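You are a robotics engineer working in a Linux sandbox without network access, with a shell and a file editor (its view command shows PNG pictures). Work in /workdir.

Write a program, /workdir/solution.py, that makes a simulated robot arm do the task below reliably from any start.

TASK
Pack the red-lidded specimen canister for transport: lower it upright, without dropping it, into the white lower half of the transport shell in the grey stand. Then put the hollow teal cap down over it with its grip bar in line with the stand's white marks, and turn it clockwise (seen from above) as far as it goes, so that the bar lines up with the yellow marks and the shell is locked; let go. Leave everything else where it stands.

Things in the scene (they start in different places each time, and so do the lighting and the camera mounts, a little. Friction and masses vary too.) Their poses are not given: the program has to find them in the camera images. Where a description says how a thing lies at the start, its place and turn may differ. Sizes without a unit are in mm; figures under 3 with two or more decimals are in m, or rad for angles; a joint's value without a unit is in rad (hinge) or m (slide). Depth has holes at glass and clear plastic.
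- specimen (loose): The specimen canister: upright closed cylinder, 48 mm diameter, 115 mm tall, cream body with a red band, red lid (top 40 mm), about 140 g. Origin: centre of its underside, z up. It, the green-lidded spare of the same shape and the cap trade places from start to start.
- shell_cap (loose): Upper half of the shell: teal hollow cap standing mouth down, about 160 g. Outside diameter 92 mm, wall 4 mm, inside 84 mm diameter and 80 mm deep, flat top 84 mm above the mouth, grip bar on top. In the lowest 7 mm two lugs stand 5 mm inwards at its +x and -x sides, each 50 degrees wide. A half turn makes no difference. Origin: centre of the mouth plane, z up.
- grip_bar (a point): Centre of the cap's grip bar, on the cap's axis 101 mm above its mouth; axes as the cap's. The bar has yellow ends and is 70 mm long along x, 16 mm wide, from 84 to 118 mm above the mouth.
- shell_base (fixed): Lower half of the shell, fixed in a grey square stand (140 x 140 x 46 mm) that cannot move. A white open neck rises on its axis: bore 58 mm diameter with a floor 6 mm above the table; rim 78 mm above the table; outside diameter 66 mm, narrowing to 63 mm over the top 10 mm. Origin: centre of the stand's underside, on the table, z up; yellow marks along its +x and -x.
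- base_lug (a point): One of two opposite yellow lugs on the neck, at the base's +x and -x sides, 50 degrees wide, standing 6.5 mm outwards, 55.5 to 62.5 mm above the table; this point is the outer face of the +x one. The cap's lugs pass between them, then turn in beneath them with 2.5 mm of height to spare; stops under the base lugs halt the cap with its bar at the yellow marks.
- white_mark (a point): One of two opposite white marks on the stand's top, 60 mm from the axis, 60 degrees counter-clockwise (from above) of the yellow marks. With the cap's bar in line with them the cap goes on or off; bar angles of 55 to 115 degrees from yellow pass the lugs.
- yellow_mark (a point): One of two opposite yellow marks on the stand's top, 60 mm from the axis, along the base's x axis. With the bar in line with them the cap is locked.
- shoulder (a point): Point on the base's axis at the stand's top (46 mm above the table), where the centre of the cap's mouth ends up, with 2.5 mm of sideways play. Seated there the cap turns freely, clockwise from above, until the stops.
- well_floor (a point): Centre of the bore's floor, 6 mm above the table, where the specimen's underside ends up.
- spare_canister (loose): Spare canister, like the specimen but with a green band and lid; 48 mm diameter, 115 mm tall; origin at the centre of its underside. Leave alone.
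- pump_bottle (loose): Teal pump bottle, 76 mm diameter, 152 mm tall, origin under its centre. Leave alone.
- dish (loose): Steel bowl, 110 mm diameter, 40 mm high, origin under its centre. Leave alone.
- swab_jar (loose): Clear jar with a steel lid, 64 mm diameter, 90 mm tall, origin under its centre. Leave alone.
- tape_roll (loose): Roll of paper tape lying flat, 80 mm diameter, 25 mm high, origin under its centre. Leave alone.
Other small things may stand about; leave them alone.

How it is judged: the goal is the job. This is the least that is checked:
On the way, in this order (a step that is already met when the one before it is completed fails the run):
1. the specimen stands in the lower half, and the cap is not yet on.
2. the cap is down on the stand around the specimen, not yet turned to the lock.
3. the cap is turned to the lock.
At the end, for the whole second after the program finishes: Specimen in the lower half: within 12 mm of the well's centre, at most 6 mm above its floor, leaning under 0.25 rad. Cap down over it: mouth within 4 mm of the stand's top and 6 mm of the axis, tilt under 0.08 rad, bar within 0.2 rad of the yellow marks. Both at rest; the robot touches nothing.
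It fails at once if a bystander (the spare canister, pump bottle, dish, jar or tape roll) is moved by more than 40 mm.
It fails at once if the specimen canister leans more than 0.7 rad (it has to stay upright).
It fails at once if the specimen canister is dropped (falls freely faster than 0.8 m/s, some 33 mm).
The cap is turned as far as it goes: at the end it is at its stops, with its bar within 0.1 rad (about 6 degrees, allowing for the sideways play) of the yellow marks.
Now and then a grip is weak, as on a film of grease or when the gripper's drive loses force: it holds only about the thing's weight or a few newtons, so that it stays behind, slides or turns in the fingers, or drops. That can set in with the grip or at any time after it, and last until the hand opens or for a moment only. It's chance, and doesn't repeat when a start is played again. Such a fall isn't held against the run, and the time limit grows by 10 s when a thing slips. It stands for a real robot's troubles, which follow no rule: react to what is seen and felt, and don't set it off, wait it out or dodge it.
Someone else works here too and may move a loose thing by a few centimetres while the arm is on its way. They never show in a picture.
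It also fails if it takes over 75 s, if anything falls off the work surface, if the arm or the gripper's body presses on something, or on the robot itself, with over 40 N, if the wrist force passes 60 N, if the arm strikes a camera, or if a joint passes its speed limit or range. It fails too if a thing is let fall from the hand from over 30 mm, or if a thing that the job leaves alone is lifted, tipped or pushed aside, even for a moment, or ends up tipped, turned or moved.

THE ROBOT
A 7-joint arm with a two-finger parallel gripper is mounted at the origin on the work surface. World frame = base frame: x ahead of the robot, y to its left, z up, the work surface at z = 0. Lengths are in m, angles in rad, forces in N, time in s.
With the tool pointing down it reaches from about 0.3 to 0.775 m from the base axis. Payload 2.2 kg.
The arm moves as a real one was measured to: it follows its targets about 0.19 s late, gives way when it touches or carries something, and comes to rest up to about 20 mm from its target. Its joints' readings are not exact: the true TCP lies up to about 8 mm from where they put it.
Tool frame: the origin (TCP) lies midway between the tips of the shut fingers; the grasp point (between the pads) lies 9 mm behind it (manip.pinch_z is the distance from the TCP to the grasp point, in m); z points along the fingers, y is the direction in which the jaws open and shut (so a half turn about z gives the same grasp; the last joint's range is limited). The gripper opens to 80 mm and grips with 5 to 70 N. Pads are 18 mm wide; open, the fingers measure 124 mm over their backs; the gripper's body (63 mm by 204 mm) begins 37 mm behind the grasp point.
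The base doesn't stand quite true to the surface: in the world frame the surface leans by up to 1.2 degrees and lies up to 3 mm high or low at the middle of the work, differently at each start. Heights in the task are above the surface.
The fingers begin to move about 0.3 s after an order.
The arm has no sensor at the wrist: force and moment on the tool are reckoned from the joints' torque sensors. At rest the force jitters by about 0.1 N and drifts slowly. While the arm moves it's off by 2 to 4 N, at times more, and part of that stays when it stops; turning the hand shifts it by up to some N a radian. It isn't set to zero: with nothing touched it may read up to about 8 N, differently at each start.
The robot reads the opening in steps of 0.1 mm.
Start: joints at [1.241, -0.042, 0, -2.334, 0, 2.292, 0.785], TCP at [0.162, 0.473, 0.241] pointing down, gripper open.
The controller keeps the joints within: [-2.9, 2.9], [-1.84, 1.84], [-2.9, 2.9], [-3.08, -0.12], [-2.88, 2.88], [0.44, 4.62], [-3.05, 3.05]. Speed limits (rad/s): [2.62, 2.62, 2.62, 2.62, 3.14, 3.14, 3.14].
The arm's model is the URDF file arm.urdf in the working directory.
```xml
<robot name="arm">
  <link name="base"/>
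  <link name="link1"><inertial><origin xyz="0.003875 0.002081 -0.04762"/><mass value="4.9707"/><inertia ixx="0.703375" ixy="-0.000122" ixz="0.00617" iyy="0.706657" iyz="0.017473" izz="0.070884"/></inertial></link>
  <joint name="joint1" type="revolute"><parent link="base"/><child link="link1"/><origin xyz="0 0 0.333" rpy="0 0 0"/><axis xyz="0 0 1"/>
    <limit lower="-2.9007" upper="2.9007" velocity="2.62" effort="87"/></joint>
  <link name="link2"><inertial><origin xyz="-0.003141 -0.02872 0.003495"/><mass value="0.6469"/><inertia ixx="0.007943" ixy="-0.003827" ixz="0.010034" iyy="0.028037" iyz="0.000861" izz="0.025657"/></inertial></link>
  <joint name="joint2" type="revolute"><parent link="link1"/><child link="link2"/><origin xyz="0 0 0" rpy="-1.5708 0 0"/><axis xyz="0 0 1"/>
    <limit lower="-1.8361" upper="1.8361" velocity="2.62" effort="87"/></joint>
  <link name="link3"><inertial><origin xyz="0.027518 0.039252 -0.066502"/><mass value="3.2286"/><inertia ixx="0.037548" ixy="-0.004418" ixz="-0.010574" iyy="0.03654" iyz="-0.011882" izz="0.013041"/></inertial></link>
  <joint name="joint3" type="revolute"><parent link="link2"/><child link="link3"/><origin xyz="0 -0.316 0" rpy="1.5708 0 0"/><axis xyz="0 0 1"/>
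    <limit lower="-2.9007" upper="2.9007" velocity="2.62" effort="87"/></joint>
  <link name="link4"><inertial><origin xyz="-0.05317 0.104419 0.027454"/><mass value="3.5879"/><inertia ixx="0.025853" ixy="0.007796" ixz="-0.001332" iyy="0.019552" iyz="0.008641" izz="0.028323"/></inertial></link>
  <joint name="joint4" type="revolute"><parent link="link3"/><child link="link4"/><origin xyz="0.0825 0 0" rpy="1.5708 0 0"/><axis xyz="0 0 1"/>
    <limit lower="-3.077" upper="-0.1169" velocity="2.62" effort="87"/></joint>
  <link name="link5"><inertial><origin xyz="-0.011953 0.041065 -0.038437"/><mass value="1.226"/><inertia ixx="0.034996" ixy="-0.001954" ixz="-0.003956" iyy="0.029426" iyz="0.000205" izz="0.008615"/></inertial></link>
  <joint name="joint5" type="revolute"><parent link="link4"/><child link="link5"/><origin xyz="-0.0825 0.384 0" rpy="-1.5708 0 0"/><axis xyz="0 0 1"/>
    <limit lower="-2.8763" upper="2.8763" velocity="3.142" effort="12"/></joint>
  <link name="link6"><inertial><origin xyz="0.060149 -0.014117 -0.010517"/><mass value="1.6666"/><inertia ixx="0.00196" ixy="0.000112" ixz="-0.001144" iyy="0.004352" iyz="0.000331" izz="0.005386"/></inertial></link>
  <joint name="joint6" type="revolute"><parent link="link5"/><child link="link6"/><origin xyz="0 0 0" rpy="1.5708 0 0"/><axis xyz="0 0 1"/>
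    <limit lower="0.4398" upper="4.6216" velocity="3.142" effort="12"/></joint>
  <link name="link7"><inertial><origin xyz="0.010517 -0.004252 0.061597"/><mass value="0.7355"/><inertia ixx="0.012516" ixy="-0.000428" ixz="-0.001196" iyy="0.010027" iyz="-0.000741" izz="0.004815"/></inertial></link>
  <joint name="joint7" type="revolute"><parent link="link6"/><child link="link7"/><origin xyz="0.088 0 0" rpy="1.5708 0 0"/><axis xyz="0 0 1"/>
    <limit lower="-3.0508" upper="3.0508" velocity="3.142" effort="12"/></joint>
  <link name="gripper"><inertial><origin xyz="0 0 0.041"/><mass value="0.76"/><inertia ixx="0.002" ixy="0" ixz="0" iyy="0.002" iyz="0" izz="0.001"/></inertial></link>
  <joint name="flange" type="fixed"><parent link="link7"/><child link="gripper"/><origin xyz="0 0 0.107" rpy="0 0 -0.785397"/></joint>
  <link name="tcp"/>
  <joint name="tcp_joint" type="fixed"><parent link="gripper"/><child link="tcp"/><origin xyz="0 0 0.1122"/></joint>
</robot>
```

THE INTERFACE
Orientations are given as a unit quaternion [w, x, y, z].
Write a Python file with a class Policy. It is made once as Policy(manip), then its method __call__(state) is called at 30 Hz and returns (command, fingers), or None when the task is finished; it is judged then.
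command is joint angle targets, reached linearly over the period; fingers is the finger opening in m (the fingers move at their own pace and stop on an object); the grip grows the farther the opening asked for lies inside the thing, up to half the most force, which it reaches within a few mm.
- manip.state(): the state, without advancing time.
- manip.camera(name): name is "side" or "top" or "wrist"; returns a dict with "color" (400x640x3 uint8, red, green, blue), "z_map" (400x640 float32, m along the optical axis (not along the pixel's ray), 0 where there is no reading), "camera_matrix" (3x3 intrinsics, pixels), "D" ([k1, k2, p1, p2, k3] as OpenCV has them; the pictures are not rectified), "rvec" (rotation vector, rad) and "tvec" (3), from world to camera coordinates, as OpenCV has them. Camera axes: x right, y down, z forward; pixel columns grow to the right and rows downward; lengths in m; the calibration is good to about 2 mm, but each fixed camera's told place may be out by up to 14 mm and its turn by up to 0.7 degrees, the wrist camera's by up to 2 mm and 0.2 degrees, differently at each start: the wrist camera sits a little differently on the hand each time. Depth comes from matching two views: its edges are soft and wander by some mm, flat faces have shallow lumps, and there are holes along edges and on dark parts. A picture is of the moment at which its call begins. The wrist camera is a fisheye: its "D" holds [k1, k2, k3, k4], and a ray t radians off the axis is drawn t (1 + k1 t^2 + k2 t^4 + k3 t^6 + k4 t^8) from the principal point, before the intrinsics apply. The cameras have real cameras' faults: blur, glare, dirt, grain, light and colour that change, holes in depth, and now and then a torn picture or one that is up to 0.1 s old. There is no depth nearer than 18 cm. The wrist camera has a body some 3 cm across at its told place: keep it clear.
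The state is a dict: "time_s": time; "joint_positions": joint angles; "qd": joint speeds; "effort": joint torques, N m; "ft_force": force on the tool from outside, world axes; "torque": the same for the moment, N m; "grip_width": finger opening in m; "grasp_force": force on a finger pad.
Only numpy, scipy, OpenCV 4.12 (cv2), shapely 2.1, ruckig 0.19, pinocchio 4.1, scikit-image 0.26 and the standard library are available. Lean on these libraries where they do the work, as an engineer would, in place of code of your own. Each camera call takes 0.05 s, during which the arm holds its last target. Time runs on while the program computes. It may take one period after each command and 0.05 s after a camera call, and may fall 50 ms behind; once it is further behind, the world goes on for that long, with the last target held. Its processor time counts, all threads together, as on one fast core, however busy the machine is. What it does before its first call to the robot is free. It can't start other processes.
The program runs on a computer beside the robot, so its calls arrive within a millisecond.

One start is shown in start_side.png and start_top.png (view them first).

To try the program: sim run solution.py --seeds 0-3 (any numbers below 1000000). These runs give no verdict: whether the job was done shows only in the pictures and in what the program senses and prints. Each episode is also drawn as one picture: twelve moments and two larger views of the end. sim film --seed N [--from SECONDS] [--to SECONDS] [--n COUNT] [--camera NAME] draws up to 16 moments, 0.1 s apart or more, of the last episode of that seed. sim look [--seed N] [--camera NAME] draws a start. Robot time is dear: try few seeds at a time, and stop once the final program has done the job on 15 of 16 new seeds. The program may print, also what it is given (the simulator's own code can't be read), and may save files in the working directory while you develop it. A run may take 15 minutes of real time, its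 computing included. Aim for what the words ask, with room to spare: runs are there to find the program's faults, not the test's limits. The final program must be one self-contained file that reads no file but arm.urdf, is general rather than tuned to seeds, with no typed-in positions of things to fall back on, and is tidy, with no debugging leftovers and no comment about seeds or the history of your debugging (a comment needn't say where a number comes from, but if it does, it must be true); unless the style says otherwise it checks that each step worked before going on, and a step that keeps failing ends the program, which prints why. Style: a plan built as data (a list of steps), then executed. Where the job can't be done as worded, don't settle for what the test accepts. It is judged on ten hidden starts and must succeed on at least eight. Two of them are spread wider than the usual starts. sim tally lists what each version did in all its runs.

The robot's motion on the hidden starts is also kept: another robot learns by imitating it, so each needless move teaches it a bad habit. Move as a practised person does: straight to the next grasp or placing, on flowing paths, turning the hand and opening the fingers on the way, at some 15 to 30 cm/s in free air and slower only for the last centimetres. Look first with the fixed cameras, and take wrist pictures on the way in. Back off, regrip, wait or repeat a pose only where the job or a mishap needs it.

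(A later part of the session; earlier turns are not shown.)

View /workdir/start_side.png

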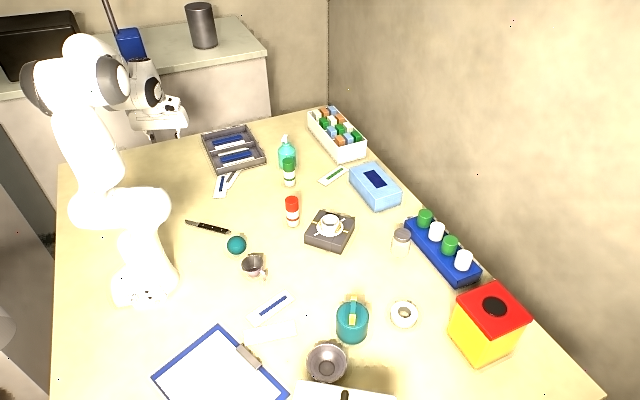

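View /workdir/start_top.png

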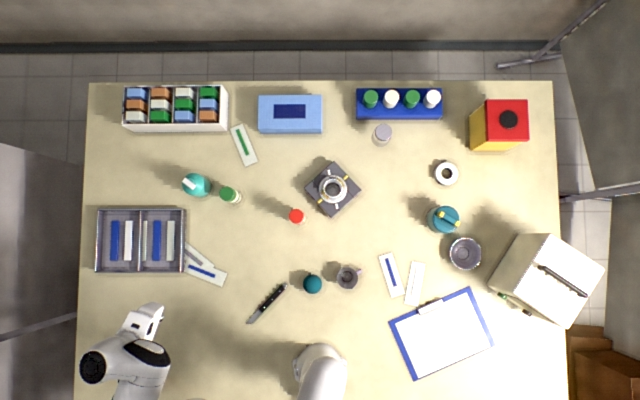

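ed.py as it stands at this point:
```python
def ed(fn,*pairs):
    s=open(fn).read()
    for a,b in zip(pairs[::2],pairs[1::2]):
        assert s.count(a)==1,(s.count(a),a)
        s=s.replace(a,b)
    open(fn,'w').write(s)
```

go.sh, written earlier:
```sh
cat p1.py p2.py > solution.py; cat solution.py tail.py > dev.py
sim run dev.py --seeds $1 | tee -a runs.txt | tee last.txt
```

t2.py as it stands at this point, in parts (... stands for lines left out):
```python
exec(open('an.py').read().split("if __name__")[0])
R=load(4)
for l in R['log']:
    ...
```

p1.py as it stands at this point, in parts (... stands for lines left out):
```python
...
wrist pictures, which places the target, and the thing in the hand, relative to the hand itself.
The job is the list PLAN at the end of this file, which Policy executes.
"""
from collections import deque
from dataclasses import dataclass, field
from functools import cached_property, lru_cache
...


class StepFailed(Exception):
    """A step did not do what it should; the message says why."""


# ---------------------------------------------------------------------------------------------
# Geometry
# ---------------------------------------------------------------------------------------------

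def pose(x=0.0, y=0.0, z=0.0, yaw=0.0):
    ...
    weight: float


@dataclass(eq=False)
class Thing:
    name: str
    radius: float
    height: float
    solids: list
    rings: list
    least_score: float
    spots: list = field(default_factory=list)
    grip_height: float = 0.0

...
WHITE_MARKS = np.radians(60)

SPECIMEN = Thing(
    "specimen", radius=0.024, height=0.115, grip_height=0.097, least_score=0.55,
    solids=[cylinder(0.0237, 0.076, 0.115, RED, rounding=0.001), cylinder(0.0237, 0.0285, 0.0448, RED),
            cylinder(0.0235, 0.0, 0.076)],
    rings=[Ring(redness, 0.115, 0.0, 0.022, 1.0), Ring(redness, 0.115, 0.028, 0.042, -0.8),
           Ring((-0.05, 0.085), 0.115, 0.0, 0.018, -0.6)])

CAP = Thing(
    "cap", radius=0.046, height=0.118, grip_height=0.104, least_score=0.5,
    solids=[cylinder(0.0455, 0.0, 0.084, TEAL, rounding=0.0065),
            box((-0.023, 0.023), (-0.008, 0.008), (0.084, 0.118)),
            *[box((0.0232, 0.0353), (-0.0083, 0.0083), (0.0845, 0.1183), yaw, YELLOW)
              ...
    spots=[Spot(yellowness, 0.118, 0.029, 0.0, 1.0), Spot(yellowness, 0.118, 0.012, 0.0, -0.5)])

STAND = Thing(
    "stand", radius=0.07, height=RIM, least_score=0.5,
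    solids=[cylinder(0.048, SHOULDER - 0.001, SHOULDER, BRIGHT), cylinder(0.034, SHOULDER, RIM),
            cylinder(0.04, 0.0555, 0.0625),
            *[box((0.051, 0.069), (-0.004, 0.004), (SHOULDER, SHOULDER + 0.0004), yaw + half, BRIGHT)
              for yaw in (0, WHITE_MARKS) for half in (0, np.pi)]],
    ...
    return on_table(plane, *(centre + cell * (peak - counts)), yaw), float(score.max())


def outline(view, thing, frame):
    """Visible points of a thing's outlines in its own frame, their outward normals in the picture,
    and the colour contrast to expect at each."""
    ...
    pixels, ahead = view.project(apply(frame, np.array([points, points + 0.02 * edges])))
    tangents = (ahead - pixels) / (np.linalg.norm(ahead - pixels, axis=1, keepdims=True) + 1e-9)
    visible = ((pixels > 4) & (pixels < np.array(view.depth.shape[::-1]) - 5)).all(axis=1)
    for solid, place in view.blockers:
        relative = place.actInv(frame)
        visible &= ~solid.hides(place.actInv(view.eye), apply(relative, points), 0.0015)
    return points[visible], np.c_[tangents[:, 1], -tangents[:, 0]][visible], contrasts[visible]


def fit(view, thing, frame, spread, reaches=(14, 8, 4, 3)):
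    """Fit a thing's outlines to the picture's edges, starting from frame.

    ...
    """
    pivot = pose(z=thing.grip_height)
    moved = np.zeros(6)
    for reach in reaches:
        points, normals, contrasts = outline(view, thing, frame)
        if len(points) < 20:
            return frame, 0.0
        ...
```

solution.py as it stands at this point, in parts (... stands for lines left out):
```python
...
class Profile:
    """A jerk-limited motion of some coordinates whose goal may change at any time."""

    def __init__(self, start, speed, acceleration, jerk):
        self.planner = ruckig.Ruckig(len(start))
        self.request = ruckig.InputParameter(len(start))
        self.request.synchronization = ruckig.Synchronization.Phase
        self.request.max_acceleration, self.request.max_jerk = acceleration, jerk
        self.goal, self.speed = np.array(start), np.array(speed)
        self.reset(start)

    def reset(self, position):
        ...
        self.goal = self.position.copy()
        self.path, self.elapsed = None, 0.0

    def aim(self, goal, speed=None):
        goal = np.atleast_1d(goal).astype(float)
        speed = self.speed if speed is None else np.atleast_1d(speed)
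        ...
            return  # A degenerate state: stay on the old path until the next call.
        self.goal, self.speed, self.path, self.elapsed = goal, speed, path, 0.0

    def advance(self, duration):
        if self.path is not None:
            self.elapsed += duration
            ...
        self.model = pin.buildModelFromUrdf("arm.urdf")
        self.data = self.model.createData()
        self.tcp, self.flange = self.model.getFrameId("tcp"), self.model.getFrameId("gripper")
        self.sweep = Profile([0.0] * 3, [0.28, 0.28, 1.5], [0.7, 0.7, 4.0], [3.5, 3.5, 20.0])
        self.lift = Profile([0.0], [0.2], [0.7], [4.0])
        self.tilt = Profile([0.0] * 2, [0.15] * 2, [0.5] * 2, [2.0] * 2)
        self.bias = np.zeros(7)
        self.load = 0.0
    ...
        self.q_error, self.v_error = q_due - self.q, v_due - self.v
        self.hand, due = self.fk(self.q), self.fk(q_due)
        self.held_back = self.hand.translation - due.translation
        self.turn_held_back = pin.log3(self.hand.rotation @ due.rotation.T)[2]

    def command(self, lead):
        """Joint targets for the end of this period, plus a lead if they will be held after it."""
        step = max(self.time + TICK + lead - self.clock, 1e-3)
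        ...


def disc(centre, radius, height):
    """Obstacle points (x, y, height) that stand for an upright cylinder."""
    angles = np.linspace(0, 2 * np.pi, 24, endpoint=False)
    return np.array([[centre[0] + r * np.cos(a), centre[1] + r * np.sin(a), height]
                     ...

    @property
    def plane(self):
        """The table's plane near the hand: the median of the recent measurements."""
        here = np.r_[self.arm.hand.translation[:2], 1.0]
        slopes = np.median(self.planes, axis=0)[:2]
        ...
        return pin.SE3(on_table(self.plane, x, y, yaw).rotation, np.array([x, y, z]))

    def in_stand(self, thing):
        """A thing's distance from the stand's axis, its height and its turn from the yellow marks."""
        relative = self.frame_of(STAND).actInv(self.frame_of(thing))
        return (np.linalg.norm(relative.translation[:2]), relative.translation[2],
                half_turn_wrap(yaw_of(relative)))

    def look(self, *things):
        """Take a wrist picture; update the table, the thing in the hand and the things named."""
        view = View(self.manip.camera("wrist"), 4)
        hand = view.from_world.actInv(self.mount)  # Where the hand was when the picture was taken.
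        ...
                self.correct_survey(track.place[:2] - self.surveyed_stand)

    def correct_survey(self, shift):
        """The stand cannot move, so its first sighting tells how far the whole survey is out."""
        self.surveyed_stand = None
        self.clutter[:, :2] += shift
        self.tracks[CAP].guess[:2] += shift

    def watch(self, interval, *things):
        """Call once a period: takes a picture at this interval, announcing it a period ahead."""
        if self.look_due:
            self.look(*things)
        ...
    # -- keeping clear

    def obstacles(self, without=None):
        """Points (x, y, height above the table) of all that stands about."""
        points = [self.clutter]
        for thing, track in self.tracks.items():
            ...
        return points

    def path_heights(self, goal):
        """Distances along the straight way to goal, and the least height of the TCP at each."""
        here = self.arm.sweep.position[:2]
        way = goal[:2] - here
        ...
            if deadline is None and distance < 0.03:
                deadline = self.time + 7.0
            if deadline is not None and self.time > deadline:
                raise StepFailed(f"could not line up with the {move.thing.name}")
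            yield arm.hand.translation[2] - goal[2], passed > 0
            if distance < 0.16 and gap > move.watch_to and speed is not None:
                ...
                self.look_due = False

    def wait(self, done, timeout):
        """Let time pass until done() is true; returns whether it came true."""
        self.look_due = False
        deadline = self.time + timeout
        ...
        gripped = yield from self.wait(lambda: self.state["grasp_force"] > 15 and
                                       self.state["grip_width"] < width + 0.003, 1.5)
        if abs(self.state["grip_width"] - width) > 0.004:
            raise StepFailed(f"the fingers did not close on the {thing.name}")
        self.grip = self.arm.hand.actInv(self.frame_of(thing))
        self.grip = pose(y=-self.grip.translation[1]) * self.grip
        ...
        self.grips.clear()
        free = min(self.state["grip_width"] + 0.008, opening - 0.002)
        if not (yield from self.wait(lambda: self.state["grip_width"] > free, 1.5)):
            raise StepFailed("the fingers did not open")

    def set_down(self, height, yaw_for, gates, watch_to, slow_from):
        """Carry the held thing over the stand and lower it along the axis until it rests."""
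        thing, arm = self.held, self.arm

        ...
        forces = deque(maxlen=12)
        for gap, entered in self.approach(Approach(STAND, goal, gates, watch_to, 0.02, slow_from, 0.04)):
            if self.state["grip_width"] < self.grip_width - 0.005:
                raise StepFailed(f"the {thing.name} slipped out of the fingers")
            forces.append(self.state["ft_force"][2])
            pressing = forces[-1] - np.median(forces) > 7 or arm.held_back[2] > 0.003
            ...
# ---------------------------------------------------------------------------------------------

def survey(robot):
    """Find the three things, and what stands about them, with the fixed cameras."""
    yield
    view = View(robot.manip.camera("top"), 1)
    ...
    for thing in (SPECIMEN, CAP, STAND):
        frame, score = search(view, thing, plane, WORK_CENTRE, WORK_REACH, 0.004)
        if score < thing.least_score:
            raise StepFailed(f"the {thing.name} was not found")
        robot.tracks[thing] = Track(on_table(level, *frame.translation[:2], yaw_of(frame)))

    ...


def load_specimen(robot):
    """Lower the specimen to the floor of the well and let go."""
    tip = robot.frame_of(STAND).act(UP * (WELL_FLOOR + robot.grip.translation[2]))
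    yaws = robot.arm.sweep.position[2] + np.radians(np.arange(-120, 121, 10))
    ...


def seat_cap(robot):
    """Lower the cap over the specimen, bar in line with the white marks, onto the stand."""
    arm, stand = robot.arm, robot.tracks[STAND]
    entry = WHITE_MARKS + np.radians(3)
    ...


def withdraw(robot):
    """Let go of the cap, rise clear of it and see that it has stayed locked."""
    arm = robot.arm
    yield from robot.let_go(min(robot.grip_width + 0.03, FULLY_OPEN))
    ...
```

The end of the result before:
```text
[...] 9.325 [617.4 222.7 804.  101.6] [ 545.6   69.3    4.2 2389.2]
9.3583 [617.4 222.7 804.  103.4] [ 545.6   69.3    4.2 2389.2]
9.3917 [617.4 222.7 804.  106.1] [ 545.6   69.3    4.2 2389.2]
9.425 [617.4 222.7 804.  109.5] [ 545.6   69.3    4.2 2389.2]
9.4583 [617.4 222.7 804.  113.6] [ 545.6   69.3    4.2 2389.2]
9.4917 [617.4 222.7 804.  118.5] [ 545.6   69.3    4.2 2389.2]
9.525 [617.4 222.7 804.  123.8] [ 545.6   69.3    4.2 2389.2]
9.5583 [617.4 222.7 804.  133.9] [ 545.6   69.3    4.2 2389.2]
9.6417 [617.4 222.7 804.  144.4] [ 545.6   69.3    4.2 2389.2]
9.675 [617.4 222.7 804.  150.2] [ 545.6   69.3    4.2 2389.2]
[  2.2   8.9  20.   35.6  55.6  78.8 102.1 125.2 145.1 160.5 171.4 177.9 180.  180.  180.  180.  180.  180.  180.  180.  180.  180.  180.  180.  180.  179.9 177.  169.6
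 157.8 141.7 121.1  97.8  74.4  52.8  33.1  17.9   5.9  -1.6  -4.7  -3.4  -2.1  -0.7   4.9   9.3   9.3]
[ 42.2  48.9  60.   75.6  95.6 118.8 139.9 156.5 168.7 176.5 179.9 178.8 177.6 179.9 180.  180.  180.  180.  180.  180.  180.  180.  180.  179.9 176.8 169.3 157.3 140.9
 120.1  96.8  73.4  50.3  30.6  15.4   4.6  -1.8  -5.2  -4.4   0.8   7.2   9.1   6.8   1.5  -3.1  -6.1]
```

```bash
cd /workdir; cat > t2.py <<'E'
exec(open('an.py').read().split("if __name__")[0])
R=load(4);L=R['log']
class M:
    pinch_z=.0088;i=0;k=0
    def state(s): return L[s.k]['st']
    def camera(s,n): s.i+=1;return R['pics'][s.i-1]['c']
m=M();P=Policy(m)
for k in range(len(L)):
    m.k=k;P(L[k]['st']);a=P.robot.arm.lift
    if 9.2<L[k]['st']['time_s']<10.4: print(L[k]['st']['time_s'],a.position*1e3,a.velocity*1e3,a.acceleration*1e3,a.goal*1e3,a.speed*1e3,a.time_left)
E
python3 t2.py
```

```text
  0.0 s: survey the table
  0.2 s: pick the specimen
  3.1 s: load the specimen
  6.6 s: pick the cap
  9.2 s: seat the cap
9.2083 [99.5] [2.2] [133.2] [257.3] [180.] 1.275353179503538
9.2417 [100.] [16.8] [366.8] [257.3] [180.] 1.2169531795035373
9.325 [101.8] [45.] [600.] [257.3] [180.] 1.1586531795035382
9.3583 [103.6] [67.1] [700.] [257.3] [180.] 1.1253531795035376
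9.3917 [106.3] [90.4] [700.] [257.3] [180.] 1.0919531795035373
9.425 [109.7] [113.7] [700.] [257.3] [180.] 1.0586531795035368
9.4583 [113.8] [135.7] [595.4] [257.3] [180.] 1.025353179503538
9.4917 [118.7] [153.3] [461.8] [257.3] [180.] 0.9919531795035377
9.525 [124.] [166.5] [328.6] [257.3] [180.] 0.9586531795035371
9.5583 [134.1] [178.9] [95.4] [257.3] [180.] 0.900353179503538
9.6417 [144.6] [180.] [0.] [257.3] [180.] 0.8419531795035373
9.675 [150.6] [180.] [0.] [257.3] [180.] 0.8086531795035368
9.7083 [156.6] [180.] [0.] [257.3] [180.] 0.775353179503538
9.7417 [162.6] [180.] [0.] [257.3] [180.] 0.7419531795035377
9.775 [168.6] [180.] [0.] [257.3] [180.] 0.7086531795035371
9.8083 [174.6] [180.] [0.] [257.3] [180.] 0.6753531795035383
9.8417 [180.6] [180.] [0.] [257.3] [180.] 0.641953179503538
9.875 [191.1] [180.] [0.] [257.3] [180.] 0.5836531795035371
9.9583 [201.6] [180.] [0.] [257.3] [180.] 0.525353179503538
9.9917 [207.6] [180.] [0.] [257.3] [180.] 0.4919531795035377
10.025 [213.6] [180.] [0.] [257.3] [180.] 0.4586531795035371
10.0583 [219.6] [179.9] [-27.2] [257.3] [180.] 0.42535317950353835
10.0917 [225.6] [176.8] [-160.8] [257.3] [180.] 0.39195317950353803
10.125 [231.4] [169.2] [-294.] [257.3] [180.] 0.3586531795035375
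10.1583 [236.8] [157.2] [-427.2] [257.3] [180.] 0.3253531795035369
10.1917 [245.1] [125.4] [-660.8] [257.3] [180.] 0.26695317950353625
10.275 [251.3] [84.8] [-700.] [257.3] [180.] 0.20865317950353712
10.3083 [253.7] [61.5] [-700.] [257.3] [180.] 0.17535317950353835
10.3417 [256.2] [27.4] [-467.8] [257.3] [180.] 0.11695317950353767
 12.6 s: lock the cap
```

```bash
cd /workdir; python3 - <<'E'
from ed import ed
ed('p1.py',
"from collections import deque","from collections import Counter, deque",
'''    """A step did not do what it should; the message says why."""
''','''    """A step did not do what it should; the message says why."""


class Slipped(StepFailed):
    """The thing in the hand has moved in the fingers or has left them."""
''',
'''@dataclass(eq=False)
class Thing:
''','''@dataclass(eq=False)
class Thing:
    """What a thing looks like. The first solid is the part that may hide other things."""
''',
'''    solids=[cylinder(0.048, SHOULDER - 0.001, SHOULDER, BRIGHT), cylinder(0.034, SHOULDER, RIM),
''','''    solids=[cylinder(0.034, SHOULDER, RIM), cylinder(0.048, SHOULDER - 0.001, SHOULDER, BRIGHT),
''',
"def outline(view, thing, frame):","def outline(view, thing, frame, neighbours=()):",
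"    for solid, place in view.blockers:\n        relative","    for solid, place in [*view.blockers, *neighbours]:\n        relative",
"def fit(view, thing, frame, spread, reaches=(14, 8, 4, 3)):","def fit(view, thing, frame, spread, neighbours=()):",
"    for reach in reaches:\n        points, normals, contrasts = outline(view, thing, frame)","    for reach in (14, 8, 4, 3):\n        points, normals, contrasts = outline(view, thing, frame, neighbours)",
)
s=open('p2.py').read()
a=s.index("    def aim(self, goal");b=s.index("    def advance(")
s=s[:a]+'''    def aim(self, goal, speed):
        """Head for a position and stop there."""
        goal = np.atleast_1d(goal).astype(float)
        if self.goal is not None and abs(goal - self.goal).max() < 1e-4:
            return
        # Ruckig brakes hard if it is about to exceed the speed limit, even by a rounding error.
        coasting = self.velocity + self.acceleration * abs(self.acceleration) / (2 * self.jerk)
        self.request.max_velocity = np.maximum(speed, np.maximum(abs(coasting), abs(self.velocity)) + 1e-6)
        self.request.target_position, self.request.target_velocity = goal, np.zeros(len(goal))
        self.plan(ruckig.ControlInterface.Position, goal)

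    def drift(self, velocity):
        """Change to a velocity and keep it."""
        self.request.target_velocity = np.broadcast_to(velocity, self.position.shape).astype(float)
        self.plan(ruckig.ControlInterface.Velocity, None)

    def plan(self, interface, goal):
        request, path = self.request, ruckig.Trajectory(len(self.position))
        request.control_interface, request.current_position = interface, self.position
        request.current_velocity, request.current_acceleration = self.velocity, self.acceleration
        try:
            self.planner.calculate(request, path)
        except ruckig.RuckigError:
            return  # A degenerate state: stay on the old path until the next call.
        self.goal, self.path, self.elapsed = goal, path, 0.0

'''+s[b:]
s=s[:s.index("# ---------------------------------------------------------------------------------------------\n# The robot")]
open('p2.py','w').write(s)
ed('p2.py',"def __init__(self, start, speed, acceleration, jerk):\n        self.planner = ruckig.Ruckig(len(start))\n        self.request = ruckig.InputParameter(len(start))","def __init__(self, acceleration, jerk):\n        self.jerk = np.array(jerk)\n        self.planner = ruckig.Ruckig(len(jerk))\n        self.request = ruckig.InputParameter(len(jerk))",
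"        self.goal, self.speed = np.array(start), np.array(speed)\n        self.reset(start)","        self.request.max_velocity = np.ones(len(jerk))\n        self.reset(np.zeros(len(jerk)))",
"Profile([0.0] * 3, [0.28, 0.28, 1.5], [0.7","Profile([0.7","Profile([0.0], [0.2], [0.7]","Profile([0.7]","Profile([0.0] * 2, [0.15] * 2, [0.5]","Profile([0.5]",
"    def command(self, lead):",'''    def stay(self):
        """Take where the hand has been stopped as where it should be."""
        yaw = self.sweep.position[2]
        self.sweep.reset([*self.hand.translation[:2], yaw + half_turn_wrap(yaw_of(self.hand) - yaw)])
        self.lift.reset(self.hand.translation[2:] - 0.0005)

    def brake(self):
        self.sweep.drift(0.0)
        self.lift.drift(0.0)

    @property
    def at_rest(self):
        return self.sweep.time_left == 0 and self.lift.time_left == 0

    def command(self, lead):''',
"        self.turn_held_back = pin.log3(self.hand.rotation @ due.rotation.T)[2]\n","")
E
cat > p3.py <<'E'
# ---------------------------------------------------------------------------------------------
# The robot: what it knows, and the skills that the steps are made of
# ---------------------------------------------------------------------------------------------

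WORK_CENTRE, WORK_REACH = np.array([0.5, 0.0]), (0.28, 0.56)
FULLY_OPEN = 0.08
SWEEP_SPEED, LIFT_SPEED, TURN_SPEED, TILT_SPEED = 0.28, 0.18, 1.6, 0.15
HEADROOM = 0.02
OVERTRAVEL = 0.005

# How far a pose may be from its first guess: along x, y, z and about x, y, z.
STANDING = np.array([0.02, 0.02, 0.003, 1e-4, 1e-4, 0.2])
IN_HAND = np.array([0.003, 0.003, 0.01, 0.01, 0.01, 0.03])

# Sideways offsets, in the stand's frame, for successive tries at lowering a thing.
NUDGES = [(0.0, 0.0), (0.002, 0.0), (-0.002, 0.0), (0.0, 0.002), (0.0, -0.002)]


def disc(centre, radius, height):
    """Obstacle points (x, y, height) that stand for an upright cylinder."""
    angles = np.linspace(0, 2 * np.pi, 24, endpoint=False)
    return np.array([[centre[0] + r * np.cos(a), centre[1] + r * np.sin(a), height]
                     for r in (radius / 2, radius) for a in angles])


def landing_speed(gap):
    return np.clip(2.8 * gap, 0.02, 0.15)


@dataclass
class Approach:
    """A move that ends by coming straight down on a thing, which is watched down to watch_to.

    goal() gives the TCP's final position and yaw from the latest sightings. Each gate is a height
    above the goal and the misalignment allowed to pass it. The way there arches above the first gate
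    by arc. A move that lands comes down ever more slowly and goes on until it is stopped.
    """
    thing: Thing
    goal: Callable
    gates: list
    watch_to: float
    arc: float
    lands: bool


class Robot:
    def __init__(self, manip):
        self.manip = manip
        self.arm = Arm()
        self.state = None
        self.opening = FULLY_OPEN
        self.mount = None  # The hand's pose in the wrist camera's frame.
        self.planes = deque(maxlen=5)
        self.tracks = {}
        self.clutter = np.zeros((0, 3))
        self.surveyed = {}  # Places by the fixed cameras, until the wrist camera has corrected them.
        self.held = None
        self.grip = self.first_grip = None  # The held thing's pose in the hand.
        self.grip_width = self.picked_at = None
        self.grips = deque(maxlen=3)
        self.blocked = Counter()
        self.look_due, self.looked_at = False, -np.inf

    def sense(self, state):
        if self.state is None:
            self.arm.start(state)
        self.state = state
        self.arm.sense(state)

    def command(self):
        return self.arm.command(lead=0.025 if self.look_due else 0.0), self.opening

    @property
    def time(self):
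        return self.state["time_s"]

    # -- knowing where things are

    @property
    def plane(self):
        """The table's plane near the hand: the median of the recent measurements."""
        here = np.r_[self.arm.hand.translation[:2], 1.0]
        slopes = np.median(self.planes, axis=0)[:2]
        return np.r_[slopes, np.median(np.array(self.planes) @ here) - slopes @ here[:2]]

    def table_at(self, xy):
        return self.plane @ [xy[0], xy[1], 1.0]

    def frame_of(self, thing):
        if thing is self.held:
            return self.arm.hand * self.grip
        x, y, z, yaw = self.tracks[thing].place
        return pin.SE3(on_table(self.plane, x, y, yaw).rotation, np.array([x, y, z]))

    def in_stand(self, thing):
        """A thing's distance from the stand's axis, its height and its turn from the yellow marks."""
        relative = self.frame_of(STAND).actInv(self.frame_of(thing))
        return (np.linalg.norm(relative.translation[:2]), relative.translation[2],
                half_turn_wrap(yaw_of(relative)))

    def rests_at(self, thing, height):
        off_axis, reached, _ = self.in_stand(thing)
        return off_axis < 0.011 and abs(reached - height) < 0.006

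    def look(self, *things, reach=0.075):
        """Take a wrist picture; update the table, the thing in the hand and the things named."""
        view = View(self.manip.camera("wrist"), 4)
        hand = view.from_world.actInv(self.mount)  # Where the hand was when the picture was taken.
        view.blockers = [(FINGER, hand * pose(yaw=side) * pose(y=self.state["grip_width"] / 2))
                         for side in (0, np.pi)]
        if self.held:
            self.see_grip(view, hand)
            view.blockers += [(solid, hand * self.grip) for solid in self.held.solids]
        plane = view.table()
        if plane is not None:
            self.planes.append(plane)
        for thing in things:
            self.see(view, thing, self.plane if plane is None else plane, reach)
        self.sense(self.manip.state())
        self.look_due, self.looked_at = False, self.time

    def see_grip(self, view, hand):
        frame, quality = fit(view, self.held, hand * self.grip, IN_HAND)
        if quality < 0.4:
            for slide in (0.01, 0.02):
                slid = fit(view, self.held, hand * pose(z=slide) * self.grip, IN_HAND)
                if slid[1] > quality + 0.1:
                    frame, quality = slid
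        if quality > 0.35:
            change = pin.log6(self.first_grip.actInv(hand.actInv(frame))).vector
            if abs((change - np.median(self.grips, axis=0)) * [1, 1, 1, 0.1, 0.1, 0.1]).max() > 0.003:
                self.grips.clear()
            self.grips.append(change)
            self.grip = self.first_grip * pin.exp6(np.median(self.grips, axis=0))

    def see(self, view, thing, plane, reach):
        """Fit a thing where it is thought to be; unless it is there, search around that place."""
        track = self.tracks[thing]
        neighbours = [(other.solids[0], self.frame_of(other)) for other in self.tracks
                      if other is not thing and other is not self.held]
        frame, quality = fit(view, thing, self.frame_of(thing), STANDING, neighbours)
        settled = thing is STAND and not self.surveyed
        if not settled and (quality < thing.sure_quality or not track.sightings):
            raised = track.place[2] - self.table_at(track.place) if self.in_stand(thing)[0] < 0.03 else 0.0
            level = plane + UP * (0.0 if thing is STAND else raised)
            rough, score = search(view, thing, level, track.place[:2], reach, reach / 25)
            if score > thing.least_score:
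                for yaw in {yaw_of(rough), track.place[3]} if thing.spots else {0.0}:
                    found = fit(view, thing, on_table(level, *rough.translation[:2], yaw), STANDING, neighbours)
                    if found[1] > quality:
                        frame, quality = found
        if quality > thing.least_quality:
            track.add(frame, self.time)
            if thing is STAND and self.surveyed and track.doubt(self.time) < 0.003:
                self.correct_survey(track.place[:2] - self.surveyed[STAND])

    def correct_survey(self, shift):
        """The stand cannot move, so its first sighting tells how far the whole survey is out."""
        self.surveyed = {}
        self.clutter[:, :2] += shift
        self.tracks[CAP].guess[:2] += shift

    def watch(self, interval, *things):
        """Call once a period: takes a picture at this interval, announcing it a period ahead."""
        if self.look_due:
            self.look(*things)
        else:
            self.look_due = self.time - self.looked_at > interval - 2.5 * TICK

    # -- keeping clear

    def obstacles(self, without=None):
        """Points (x, y, height above the table) of all that stands about."""
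        points = [self.clutter]
        for thing, track in self.tracks.items():
            if thing is not self.held and thing is not without:
                radius = 0.04 if thing is STAND else thing.radius
                raised = max(track.place[2] - self.table_at(track.place), 0.0)
                points.append(disc(track.place, radius, thing.height + raised))
        points = np.vstack(points)
        if self.surveyed and not self.held:
            # If the specimen is off its surveyed place, it was moved or the whole survey is out.
            shift = self.tracks[SPECIMEN].place[:2] - self.surveyed[SPECIMEN]
            points = np.vstack([points, points + np.r_[shift, 0.0]])
        return points

    def path_heights(self, goal):
        """Distances along the straight way to goal, and the least height of the TCP at each."""
        here = self.arm.sweep.position[:2]
        way = goal[:2] - here
        distances = np.arange(0.0, np.linalg.norm(way) + 0.01, 0.01)
        way = way / (np.linalg.norm(way) + 1e-9)
        points = self.obstacles()
        along, across = np.array([way, [-way[1], way[0]]]) @ (points[:, :2] - here).T
        near = (abs(across) < 0.14) & (along > -0.14) & (along < distances[-1] + 0.14)
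        along, across, heights = along[near], across[near], points[near, 2]
        ranges = np.hypot(along - distances[:, None], across)
        # The gripper's body, the fingers and the load: reach, depth below the TCP, points that count.
        parts = [(0.125, -0.046, True), (self.state["grip_width"] / 2 + 0.045, 0.0, True)]
        if self.held:
            parts.append((self.held.radius + 0.03, self.grip.translation[2], along > 0))
        least = np.max([np.where((ranges < radius) & counts, heights, 0.0).max(axis=1, initial=0.0) + hang
                        for radius, hang, counts in parts], axis=0)
        return distances, least + HEADROOM + max(self.table_at(here), self.table_at(goal))

    def yaw_costs(self, thing, tip, yaws, openings):
        """What speaks against each yaw of the hand, down at tip over a thing: having to turn,
        and far more so, coming near anything else."""
        points = self.obstacles(without=thing)
        offsets, above = points[:, :2] - tip[:2], points[:, 2] - (tip[2] - self.table_at(tip))
        near = (np.linalg.norm(offsets, axis=1) < 0.16) & (above > -0.012)
        (dx, dy), above = offsets[near].T, above[near]
        yaws, openings = (np.reshape(a, (-1, 1)) for a in (yaws, openings))
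        x, y = np.cos(yaws) * dx + np.sin(yaws) * dy, np.sin(yaws) * dx - np.cos(yaws) * dy
        gaps = np.full(len(yaws), 0.035)
        # The fingers, the gripper's body and the camera: centre, half sizes, height above the TCP.
        for centre, half, underside in (((0.0, 0.0), (0.011, openings / 2 + 0.022), 0.0),
                                        ((0.0, 0.0), (0.032, 0.102), 0.046),
                                        ((0.065, 0.01), (0.035, 0.035), 0.07)):
            out_x, out_y = abs(x - centre[0]) - half[0], abs(y - centre[1]) - half[1]
            gap = np.hypot(out_x.clip(0), out_y.clip(0)) + np.maximum(out_x, out_y).clip(None, 0)
            gaps = np.minimum(gaps, gap[:, above > underside - 0.012].min(axis=1, initial=np.inf))
        costs = abs(yaws[:, 0] - self.arm.sweep.position[2]) + 5000 * (0.035 - gaps) ** 2
        return np.where(self.arm.can_turn_to(tip, yaws[:, 0]), costs, np.inf)

    # -- moving

    def approach(self, move):
        """Rise, cross and come down in one motion. Each period it yields the TCP's height above
        the goal and whether the first gate has been passed; the caller decides when it is over."""
        arm, track = self.arm, self.tracks[move.thing]
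        track.forget()
        speed, passed, deadline = None, 0, np.inf
        start_height = arm.lift.position[0]
        while True:
            goal, yaw = move.goal()
            here, height = arm.sweep.position[:2], arm.lift.position[0]
            gap, distance = height - goal[2], np.linalg.norm(goal[:2] - here)
            normal = on_table(self.plane, 0, 0).act(UP) - UP * self.plane[2]
            on_axis = goal[:2] + normal[:2] * np.clip(gap - 0.015, 0.0, move.gates[0][0])
            distances, least = self.path_heights(goal)
            arm.tilt.aim([-normal[1], normal[0]], TILT_SPEED)

            if speed is None:
                lined_up = distance < 0.012 and abs(yaw - arm.sweep.position[2]) < 0.15
                if lined_up or (least < height + HEADROOM / 2 + 0.6 * distances).all():
                    share = np.maximum(abs(goal[:2] - here) / max(distance, 1e-6), 0.4)
                    speed = np.r_[SWEEP_SPEED * share, TURN_SPEED]
            if speed is not None:
                arm.sweep.aim([*on_axis, yaw], speed)

            turn_left = abs(yaw - arm.sweep.position[2])
            error = max(np.linalg.norm(on_axis - here) + 0.04 * turn_left,
                        np.linalg.norm(arm.held_back[:2]), track.doubt(self.time) / 2)
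            for gate, allowed in move.gates[passed:]:
                if gap > gate - 0.006 or error > 2 * allowed:
                    break
                passed += 1
            hover = max([gate for gate, allowed in move.gates[passed:] if error > allowed], default=0.0)
            wanted = goal[2] + hover
            if not passed and distance > 0.012:
                wanted += min(0.6 * distance, max(move.arc, start_height - wanted))
            if speed is None or distance > 0.03 or turn_left > 0.4:
                wanted = max(wanted, least.max())
            if move.lands and hover == 0:
                arm.lift.drift(-landing_speed(gap - OVERTRAVEL))
            else:
                arm.lift.aim(wanted, LIFT_SPEED)

            if distance < 0.03:
                deadline = min(deadline, self.time + 6.0)
            if self.time > deadline or (distance < 0.012 and self.time > deadline - 4.5
                                        and not track.sightings):
                raise StepFailed(f"could not line up with the {move.thing.name}")
            yield arm.hand.translation[2] - goal[2], passed > 0
            if distance < 0.16 and gap > move.watch_to and speed is not None:
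                self.watch(0.15, move.thing)
            elif self.held:
                self.watch(0.25)
            else:
                self.look_due = False

    def wait(self, done, timeout):
        """Let time pass until done() is true; returns whether it came true."""
        self.look_due = False
        deadline = self.time + timeout
        while not done():
            if self.time > deadline:
                return False
            yield
        return True

    def take_hold(self, thing, width):
        self.opening = width - 0.014
        yield from self.wait(lambda: self.state["grasp_force"] > 15
                             and self.state["grip_width"] < width + 0.002, 1.2)
        if abs(self.state["grip_width"] - width) > 0.004:
            raise StepFailed(f"the fingers did not close on the {thing.name}")
        self.picked_at = self.frame_of(thing)
        grip = self.arm.hand.actInv(self.picked_at)
        self.grip = self.first_grip = pose(y=-grip.translation[1]) * grip  # The fingers centre it.
        self.held, self.grip_width, self.arm.load = thing, self.state["grip_width"], 1.5
        self.grips = deque([np.zeros(6)] * 2, maxlen=3)

    def let_go(self, opening):
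        if self.held:
            self.tracks[self.held] = Track(self.frame_of(self.held))
        self.held, self.arm.load, self.opening = None, 0.0, min(opening, FULLY_OPEN)
        free = min(self.grip_width + 0.007, self.opening - 0.002)
        if not (yield from self.wait(lambda: self.state["grip_width"] > free, 1.5)):
            raise StepFailed("the fingers did not open")

    @property
    def hand_is_empty(self):
        return self.state["grip_width"] < self.grip_width - 0.005

    @property
    def grip_has_shifted(self):
        change = self.grip * self.first_grip.inverse()
        return (self.grip.translation[2] - self.first_grip.translation[2] > 0.006
                or np.linalg.norm(pin.log3(change.rotation)[:2]) > 0.06)

    def can_put_down(self):
        """Whether the held thing is over the place it came from, or over open table."""
        below = self.frame_of(self.held).translation[:2]
        if np.linalg.norm(below - self.picked_at.translation[:2]) < 0.01:
            return True
        ahead = below + 0.28 * self.arm.sweep.velocity[:2]
        return np.linalg.norm(self.obstacles()[:, :2] - ahead, axis=1).min() > 0.11

    def touches(self, forces):
        """Whether the load has met something below it; forces is the caller's recent record."""
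        forces.append(self.state["ft_force"][2])
        return forces[-1] - np.median(forces) > 7 or self.arm.held_back[2] > 0.003

    def set_down(self, height, yaw_for, gates, watch_to):
        """Carry the held thing over the stand and lower it along the axis until it rests."""
        thing, arm = self.held, self.arm
        nudge = NUDGES[self.blocked[thing] % len(NUDGES)]
        hang = 0.0

        def goal():
            nonlocal hang
            yaw, grip = yaw_for(), self.grip.translation
            hang = max(hang - 0.0001, grip[2])  # Don't chase a thing that is pushed up in a weak grip.
            offset = on_table(self.plane, 0, 0, yaw).rotation @ arm.DOWN @ np.r_[grip[:2], hang]
            return self.frame_of(STAND).act(np.r_[nudge, height - OVERTRAVEL]) - offset, yaw

        forces = deque(maxlen=12)
        for gap, entered in self.approach(Approach(STAND, goal, gates, watch_to, arc=0.02, lands=True)):
            if self.hand_is_empty:
                raise Slipped(f"the {thing.name} slipped out of the fingers")
            if not entered and self.grip_has_shifted and self.can_put_down():
                raise Slipped(f"the {thing.name} is sliding in the fingers")
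            touching = self.touches(forces)
            if entered and (touching or gap < 0.001):
                break
            yield
        arm.stay()
        if not touching:
            self.look()
        if not self.rests_at(thing, height):
            self.blocked[thing] += 1
            raise StepFailed(f"the {thing.name} stopped {1000 * (self.in_stand(thing)[1] - height):.0f} mm short")


# ---------------------------------------------------------------------------------------------
# The steps
# ---------------------------------------------------------------------------------------------

def find_clutter(view, plane, known):
    """Points (x, y, height) of what stands on the table, but for the arm and the known things."""
    heights = cv2.medianBlur(np.nan_to_num(view.heights(plane)), 3)
    arm = cv2.dilate((heights > 0.22).astype(np.uint8), np.ones((15, 15), np.uint8)) > 0
    xy = view.cloud[..., :2]
    standing = (heights > 0.02) & ~arm & (abs(xy - WORK_CENTRE) < (0.36, 0.7)).all(axis=2)
    points, teal = np.c_[xy[standing], heights[standing]], tealness(view.colour[standing]) > 0.5
    other = np.linalg.norm(points[:, :2], axis=1) > 0.2
    for thing, place in known.items():
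        other &= np.linalg.norm(points[:, :2] - place, axis=1) > thing.radius + 0.014
    bottle = points[other & teal & (points[:, 2] > 0.09)]
    pump_head = [disc(np.median(bottle, axis=0), 0.025, 0.152)] if len(bottle) > 30 else []
    return np.vstack([points[other][::3], *pump_head])  # The thin head may have no depth readings.


def survey(robot):
    """Find the three things, and what stands about them, with the fixed cameras."""
    yield
    top, side = View(robot.manip.camera("top"), 1), View(robot.manip.camera("side"), 2)
    robot.mount = View(robot.manip.camera("wrist"), 4).from_world * robot.arm.hand
    plane, side_plane = top.table(), side.table()
    if plane is None or side_plane is None:
        raise StepFailed("a fixed camera does not show the table")
    found = {}
    for thing in (SPECIMEN, CAP, STAND):
        found[thing], score = search(top, thing, plane, WORK_CENTRE, WORK_REACH, 0.004)
        if score < thing.least_score:
            found[thing], score = search(side, thing, side_plane, WORK_CENTRE, WORK_REACH, 0.004)
        if score < thing.least_score:
            raise StepFailed(f"the {thing.name} was not found")
    # The two cameras' calibration errors are independent, so the truth is likeliest half way.
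    stand = found[STAND].translation[:2]
    from_side, score = search(side, STAND, side_plane, stand, 0.06, 0.004)
    shift = (from_side.translation[:2] - stand) / 2 if score > STAND.least_score else np.zeros(2)
    level = np.r_[plane[:2], -plane[:2] @ WORK_CENTRE]
    robot.planes.append(level)
    for thing, frame in found.items():
        robot.surveyed[thing] = frame.translation[:2] + shift
        robot.tracks[thing] = Track(on_table(level, *robot.surveyed[thing], yaw_of(frame)))
    loose = {thing: found[thing].translation[:2] for thing in (SPECIMEN, CAP)}
    robot.clutter = find_clutter(top, plane, loose) + np.r_[shift, 0.0]
    robot.sense(robot.manip.state())
    robot.arm.start(robot.state)


def pick(robot, thing, grasps):
    """Grip a thing from above, with whichever of the grasps suits its surroundings best."""
    arm, track = robot.arm, robot.tracks[thing]
    turns = np.array([grasp.turn + k * np.pi for k in range(-3, 4) for grasp in grasps])
    grasps = grasps * 7
    choice = chosen_at = None

    def goal():
        nonlocal choice, chosen_at
        tip = robot.frame_of(thing).act(UP * (thing.grip_height - robot.manip.pinch_z))
        yaws = turns + (track.place[3] if thing.spots else 0.0)
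        if choice is None or np.linalg.norm(tip[:2] - chosen_at) > 0.012 or not arm.can_turn_to(tip, yaws[choice]):
            costs = robot.yaw_costs(thing, tip, yaws, [g.opening for g in grasps]) + [g.drawback for g in grasps]
            if choice is not None:
                costs[choice] -= 0.6
            if robot.rests_at(thing, SHOULDER):
                costs[~arm.can_turn_to(tip, yaws - ENTRY_TURN - 0.1)] = np.inf
            choice, chosen_at = costs.argmin(), tip[:2]
            play = (grasps[choice].opening - grasps[choice].width) / 2
            move.gates = [(thing.height - thing.grip_height + 0.025, play / 2.5)]
        return tip, yaws[choice]

    move = Approach(thing, goal, [], watch_to=0.02, arc=0.06, lands=False)
    for gap, entered in robot.approach(move):
        if gap > move.gates[0][0] - 0.005 or grasps[choice].opening > robot.opening:
            robot.opening = grasps[choice].opening
        if entered and arm.lift.time_left < 0.3:  # The fingers take that long to start moving.
            break
        yield
    yield from robot.take_hold(thing, grasps[choice].width)


def load_specimen(robot):
    """Lower the specimen to the floor of the well and let go."""
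    tip = robot.frame_of(STAND).act(UP * (WELL_FLOOR + robot.grip.translation[2]))
    yaws = robot.arm.sweep.position[2] + np.radians(np.arange(-150, 151, 10))
    yaw = yaws[robot.yaw_costs(STAND, tip, yaws, FULLY_OPEN).argmin()]
    yield from robot.set_down(WELL_FLOOR, lambda: yaw, gates=[(0.092, 0.0025)], watch_to=0.075)
    yield from robot.let_go(0.07)
    robot.look(SPECIMEN)
    if not (robot.tracks[SPECIMEN].sightings and robot.rests_at(SPECIMEN, WELL_FLOOR)):
        raise Slipped("the specimen is not to be seen in the well")


def seat_cap(robot):
    """Lower the cap over the specimen, bar in line with the white marks, onto the stand."""
    arm, stand = robot.arm, robot.tracks[STAND]
    bar_in_hand = half_turn_wrap(yaw_of(robot.frame_of(CAP)) - yaw_of(arm.hand))
    turns = ENTRY_TURN - bar_in_hand + np.pi * np.arange(-3, 4)
    yaws = stand.place[3] + turns
    possible = arm.can_turn_to(stand.place, yaws) & arm.can_turn_to(stand.place, yaws - ENTRY_TURN - 0.1)
    turn = turns[np.where(possible, abs(yaws - arm.sweep.position[2]), np.inf).argmin()]

    def yaw_for():
        twist = half_turn_wrap(yaw_of(robot.frame_of(CAP)) - yaw_of(arm.hand) - bar_in_hand)
        return stand.place[3] + turn - (twist if abs(twist) > 0.03 else 0.0)

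    yield from robot.set_down(SHOULDER, yaw_for, gates=[(0.097, 0.006), (0.047, 0.0015)], watch_to=0.03)


def lock_cap(robot):
    """Turn the cap clockwise, ever more slowly, until the stops are felt."""
    arm = robot.arm
    at_marks = arm.sweep.position[2] - ((robot.in_stand(CAP)[2] + 0.5) % np.pi - 0.5)
    robot.look_due = False
    torques = [robot.state["torque"][2]]
    while arm.sweep.position[2] > at_marks - 0.12:
        to_go = arm.sweep.position[2] - at_marks
        arm.sweep.drift([0.0, 0.0, -np.clip(2.8 * (to_go + 0.03), 0.15, 1.1)])
        yield
        torques.append(robot.state["torque"][2])
        if min(torques[-2:]) - np.median(torques) > (0.2 if to_go < 0.1 else 0.5):
            break
    arm.stay()
    yield
    robot.look(STAND)
    if not is_locked(robot):
        raise StepFailed(f"the cap stopped {np.degrees(robot.in_stand(CAP)[2]):.0f} degrees from the yellow marks")


def withdraw(robot):
    """Let go of the cap, rise clear of it and see that it has stayed locked."""
    arm = robot.arm
    yield from robot.let_go(robot.grip_width + 0.03)
    arm.lift.aim(arm.lift.position + 0.06, LIFT_SPEED)
    while not arm.at_rest:
        yield
        robot.watch(0.25, CAP, STAND)
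    if not (robot.tracks[CAP].sightings and is_locked(robot)):
        raise StepFailed("the cap is not to be seen locked")


def put_down(robot):
    """Stop, lower what is still in the hand onto whatever is below it, and open the fingers."""
    arm, forces = robot.arm, deque(maxlen=12)
    arm.brake()
    robot.look_due = False
    while robot.held and not robot.hand_is_empty:
        bottom = robot.frame_of(robot.held).translation
        gap = bottom[2] - robot.table_at(bottom)
        if gap < 0.001 or (robot.touches(forces) and arm.lift.velocity[0] < 0 and arm.sweep.time_left == 0):
            arm.stay()
            break
        arm.lift.drift(-landing_speed(gap))
        yield
        robot.watch(0.15)
    arm.brake()
    yield from release(robot)


def release(robot):
    robot.grip_width = robot.grip_width or 0.0
    yield from robot.let_go(FULLY_OPEN)


def find_again(robot, thing, seat):
    """Look for a thing below the hand and at its seat in the stand, then from higher up, then with
    the fixed cameras."""
    arm = robot.arm
    arm.brake()
    x, y, _, yaw = robot.tracks[thing].place
    guesses = [on_table(robot.plane, x, y, yaw)]
    if robot.in_stand(thing)[0] < 0.06:
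        guesses.insert(0, on_table(robot.plane + UP * seat, *robot.tracks[STAND].place[:2], yaw))
    for height in (0.0, 0.28):
        if robot.table_at((x, y)) + height > arm.lift.position[0]:
            arm.lift.aim(robot.table_at((x, y)) + height, LIFT_SPEED)
        yield from robot.wait(lambda: arm.at_rest, 3.0)
        for guess in guesses * 2:
            robot.tracks[thing] = Track(guess)
            yield
            robot.look(thing, reach=0.075 + height / 3)
            if robot.tracks[thing].sightings:
                return
    for camera in ("top", "side"):
        view = View(robot.manip.camera(camera), 2)
        plane = view.table()
        if plane is not None:
            frame, score = search(view, thing, plane, WORK_CENTRE, WORK_REACH, 0.004)
            if score > thing.least_score + 0.15:
                robot.tracks[thing] = Track(on_table(robot.plane, *frame.translation[:2], yaw_of(frame)))
                robot.sense(robot.manip.state())
                return
    raise StepFailed(f"the {thing.name} is nowhere to be seen standing upright")


def is_loaded(robot):
    return robot.held is None and robot.rests_at(SPECIMEN, WELL_FLOOR)


def is_seated(robot):
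    return robot.rests_at(CAP, SHOULDER)


def is_locked(robot):
    return is_seated(robot) and -0.09 < robot.in_stand(CAP)[2] < 0.03


# ---------------------------------------------------------------------------------------------
# The plan
# ---------------------------------------------------------------------------------------------

@dataclass
class Grasp:
    turn: float  # Of the hand from the thing's x axis.
    width: float
    opening: float
    drawback: float = 0.0  # In radians of turning that it is worth to avoid this grasp.


@dataclass(eq=False)
class Step:
    """A step is skipped if done() already holds. When it fails, its remedy (or after_slip, if the
    grip was at fault) is carried out and it is tried again."""
    name: str
    action: Callable
    arguments: tuple = ()
    done: Callable = None
    remedy: tuple = ()
    after_slip: tuple = ()


ENTRY_TURN = WHITE_MARKS + np.radians(2)  # On the white marks, toward the wide side of the gap.
MOST_TRIES = 5

ROUND_THE_LID = [Grasp(turn, 0.048, FULLY_OPEN) for turn in np.radians(np.arange(0, 180, 7.5))]
BY_THE_BAR = [Grasp(0.0, 0.016, 0.054), Grasp(np.pi / 2, 0.07, FULLY_OPEN, drawback=4.0)]

RELEASE = Step("open the fingers", release)
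PUT_DOWN = Step("put it down", put_down)
FIND_SPECIMEN = Step("find the specimen", find_again, (SPECIMEN, WELL_FLOOR))
FIND_CAP = Step("find the cap", find_again, (CAP, SHOULDER))

SURVEY = Step("survey the table", survey)
PICK_SPECIMEN = Step("pick the specimen", pick, (SPECIMEN, ROUND_THE_LID), done=is_loaded,
                     remedy=(RELEASE, FIND_SPECIMEN))
LOAD_SPECIMEN = Step("load the specimen", load_specimen, done=is_loaded,
                     after_slip=(PUT_DOWN, FIND_SPECIMEN, PICK_SPECIMEN))
PICK_CAP = Step("pick the cap", pick, (CAP, BY_THE_BAR), remedy=(RELEASE, FIND_CAP))
SEAT_CAP = Step("seat the cap", seat_cap, done=is_seated, after_slip=(PUT_DOWN, FIND_CAP, PICK_CAP))
LOCK_CAP = Step("lock the cap", lock_cap, remedy=(RELEASE, FIND_CAP, PICK_CAP, SEAT_CAP))
WITHDRAW = Step("withdraw", withdraw, remedy=(FIND_CAP, PICK_CAP, SEAT_CAP, LOCK_CAP))

PLAN = [SURVEY, PICK_SPECIMEN, LOAD_SPECIMEN, PICK_CAP, SEAT_CAP, LOCK_CAP, WITHDRAW]


class Policy:
    def __init__(self, manip):
        self.robot = Robot(manip)
        self.run = self.execute(PLAN)

    def __call__(self, state):
        self.robot.sense(state)
        try:
            next(self.run)
        except StopIteration:
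            return None
        return self.robot.command()

    def execute(self, plan):
        robot, steps, failures = self.robot, deque(plan), Counter()
        while steps:
            step = steps.popleft()
            if step.done and step.done(robot):
                continue
            print(f"{robot.time:5.1f} s: {step.name}")
            try:
                yield from step.action(robot, *step.arguments)
            except StepFailed as failure:
                print(f"{robot.time:5.1f} s: {failure}")
                failures[step] += 1
                if failures[step] == MOST_TRIES:
                    print(f"Giving up: could not {step.name} in {MOST_TRIES} tries: {failure}.")
                    return
                remedy = step.after_slip if isinstance(failure, Slipped) else step.remedy
                steps.extendleft(reversed([*remedy, step]))
        off_axis, _, turn = robot.in_stand(CAP)
        print(f"{robot.time:5.1f} s: locked, {1000 * off_axis:.1f} mm off the axis, "
              f"bar {np.degrees(turn):.1f} degrees from the yellow marks")
E
python3 - <<'E'
from ed import ed
ed('p1.py',"    least_score: float\n","    least_score: float  # For a search to count.\n    least_quality: float  # For a fit to count.\n    sure_quality: float  # For a fit to need no second opinion.\n",
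"grip_height=0.097, least_score=0.55,","grip_height=0.097,\n    least_score=0.55, least_quality=0.5, sure_quality=0.65,",
"grip_height=0.104, least_score=0.5,","grip_height=0.104,\n    least_score=0.5, least_quality=0.48, sure_quality=0.6,",
"height=RIM, least_score=0.5,","height=RIM,\n    least_score=0.5, least_quality=0.75, sure_quality=0.92,")
E
sed -i 's/cat p1.py p2.py/cat p1.py p2.py p3.py/' go.sh; sh go.sh 1-4
```

```text
seed 1: stopped at 0.00 s: the program stopped with an error, or used up its computing time (0.0 s)
  peaks (forces smoothed over 0.04 s; joint_speed as a share of its limit): {'wrist_N': 0.0, 'joint_speed': 0.0}
  printed:
    Traceback (most recent call last):
      File "/workdir/dev.py", line 1284, in __call__
        if r is not None and st['time_s']<72: _REC['log'].append(dict(st=R.state,cmd=r[0],op=r[1],hb=a.held_back,thb=a.turn_held_back,ref=np.r_[a.sweep.position,a.lift.position],p=a.hand.translation.copy(),bias=a.bias,grip=R.held and R.grip.homogeneous.copy(),tr={k.name:v.place for k,v in R.tracks.items()}))
                                                                                                                     ^^^^^^^^^^^^^^^^
    AttributeError: 'Arm' object has no attribute 'turn_held_back'
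      0.0 s: survey the table
seed 2: stopped at 0.00 s: the program stopped with an error, or used up its computing time (0.0 s)
  peaks (forces smoothed over 0.04 s; joint_speed as a share of its limit): {'wrist_N': 0.0, 'joint_speed': 0.0}
  printed:
    Traceback (most recent call last):
      File "/workdir/dev.py", line 1284, in __call__
        if r is not None and st['time_s']<72: _REC['log'].append(dict(st=R.state,cmd=r[0],op=r[1],hb=a.held_back,thb=a.turn_held_back,ref=np.r_[a.sweep.position,a.lift.position],p=a.hand.translation.copy(),bias=a.bias,grip=R.held and R.grip.homogeneous.copy(),tr={k.name:v.place for k,v in R.tracks.items()}))
                                                                                                                     ^^^^^^^^^^^^^^^^
    AttributeError: 'Arm' object has no attribute 'turn_held_back'
      0.0 s: survey the table
seed 3: stopped at 0.00 s: the program stopped with an error, or used up its computing time (0.0 s)
  peaks (forces smoothed over 0.04 s; joint_speed as a share of its limit): {'wrist_N': 0.0, 'joint_speed': 0.0}
  printed:
    Traceback (most recent call last):
      File "/workdir/dev.py", line 1284, in __call__
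        if r is not None and st['time_s']<72: _REC['log'].append(dict(st=R.state,cmd=r[0],op=r[1],hb=a.held_back,thb=a.turn_held_back,ref=np.r_[a.sweep.position,a.lift.position],p=a.hand.translation.copy(),bias=a.bias,grip=R.held and R.grip.homogeneous.copy(),tr={k.name:v.place for k,v in R.tracks.items()}))
                                                                                                                     ^^^^^^^^^^^^^^^^
    AttributeError: 'Arm' object has no attribute 'turn_held_back'
      0.0 s: survey the table
seed 4: stopped at 0.00 s: the program stopped with an error, or used up its computing time (0.0 s)
  peaks (forces smoothed over 0.04 s; joint_speed as a share of its limit): {'wrist_N': 0.0, 'joint_speed': 0.0}
  printed:
    Traceback (most recent call last):
      File "/workdir/dev.py", line 1284, in __call__
        if r is not None and st['time_s']<72: _REC['log'].append(dict(st=R.state,cmd=r[0],op=r[1],hb=a.held_back,thb=a.turn_held_back,ref=np.r_[a.sweep.position,a.lift.position],p=a.hand.translation.copy(),bias=a.bias,grip=R.held and R.grip.homogeneous.copy(),tr={k.name:v.place for k,v in R.tracks.items()}))
                                                                                                                     ^^^^^^^^^^^^^^^^
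    AttributeError: 'Arm' object has no attribute 'turn_held_back'
      0.0 s: survey the table
4 run
```

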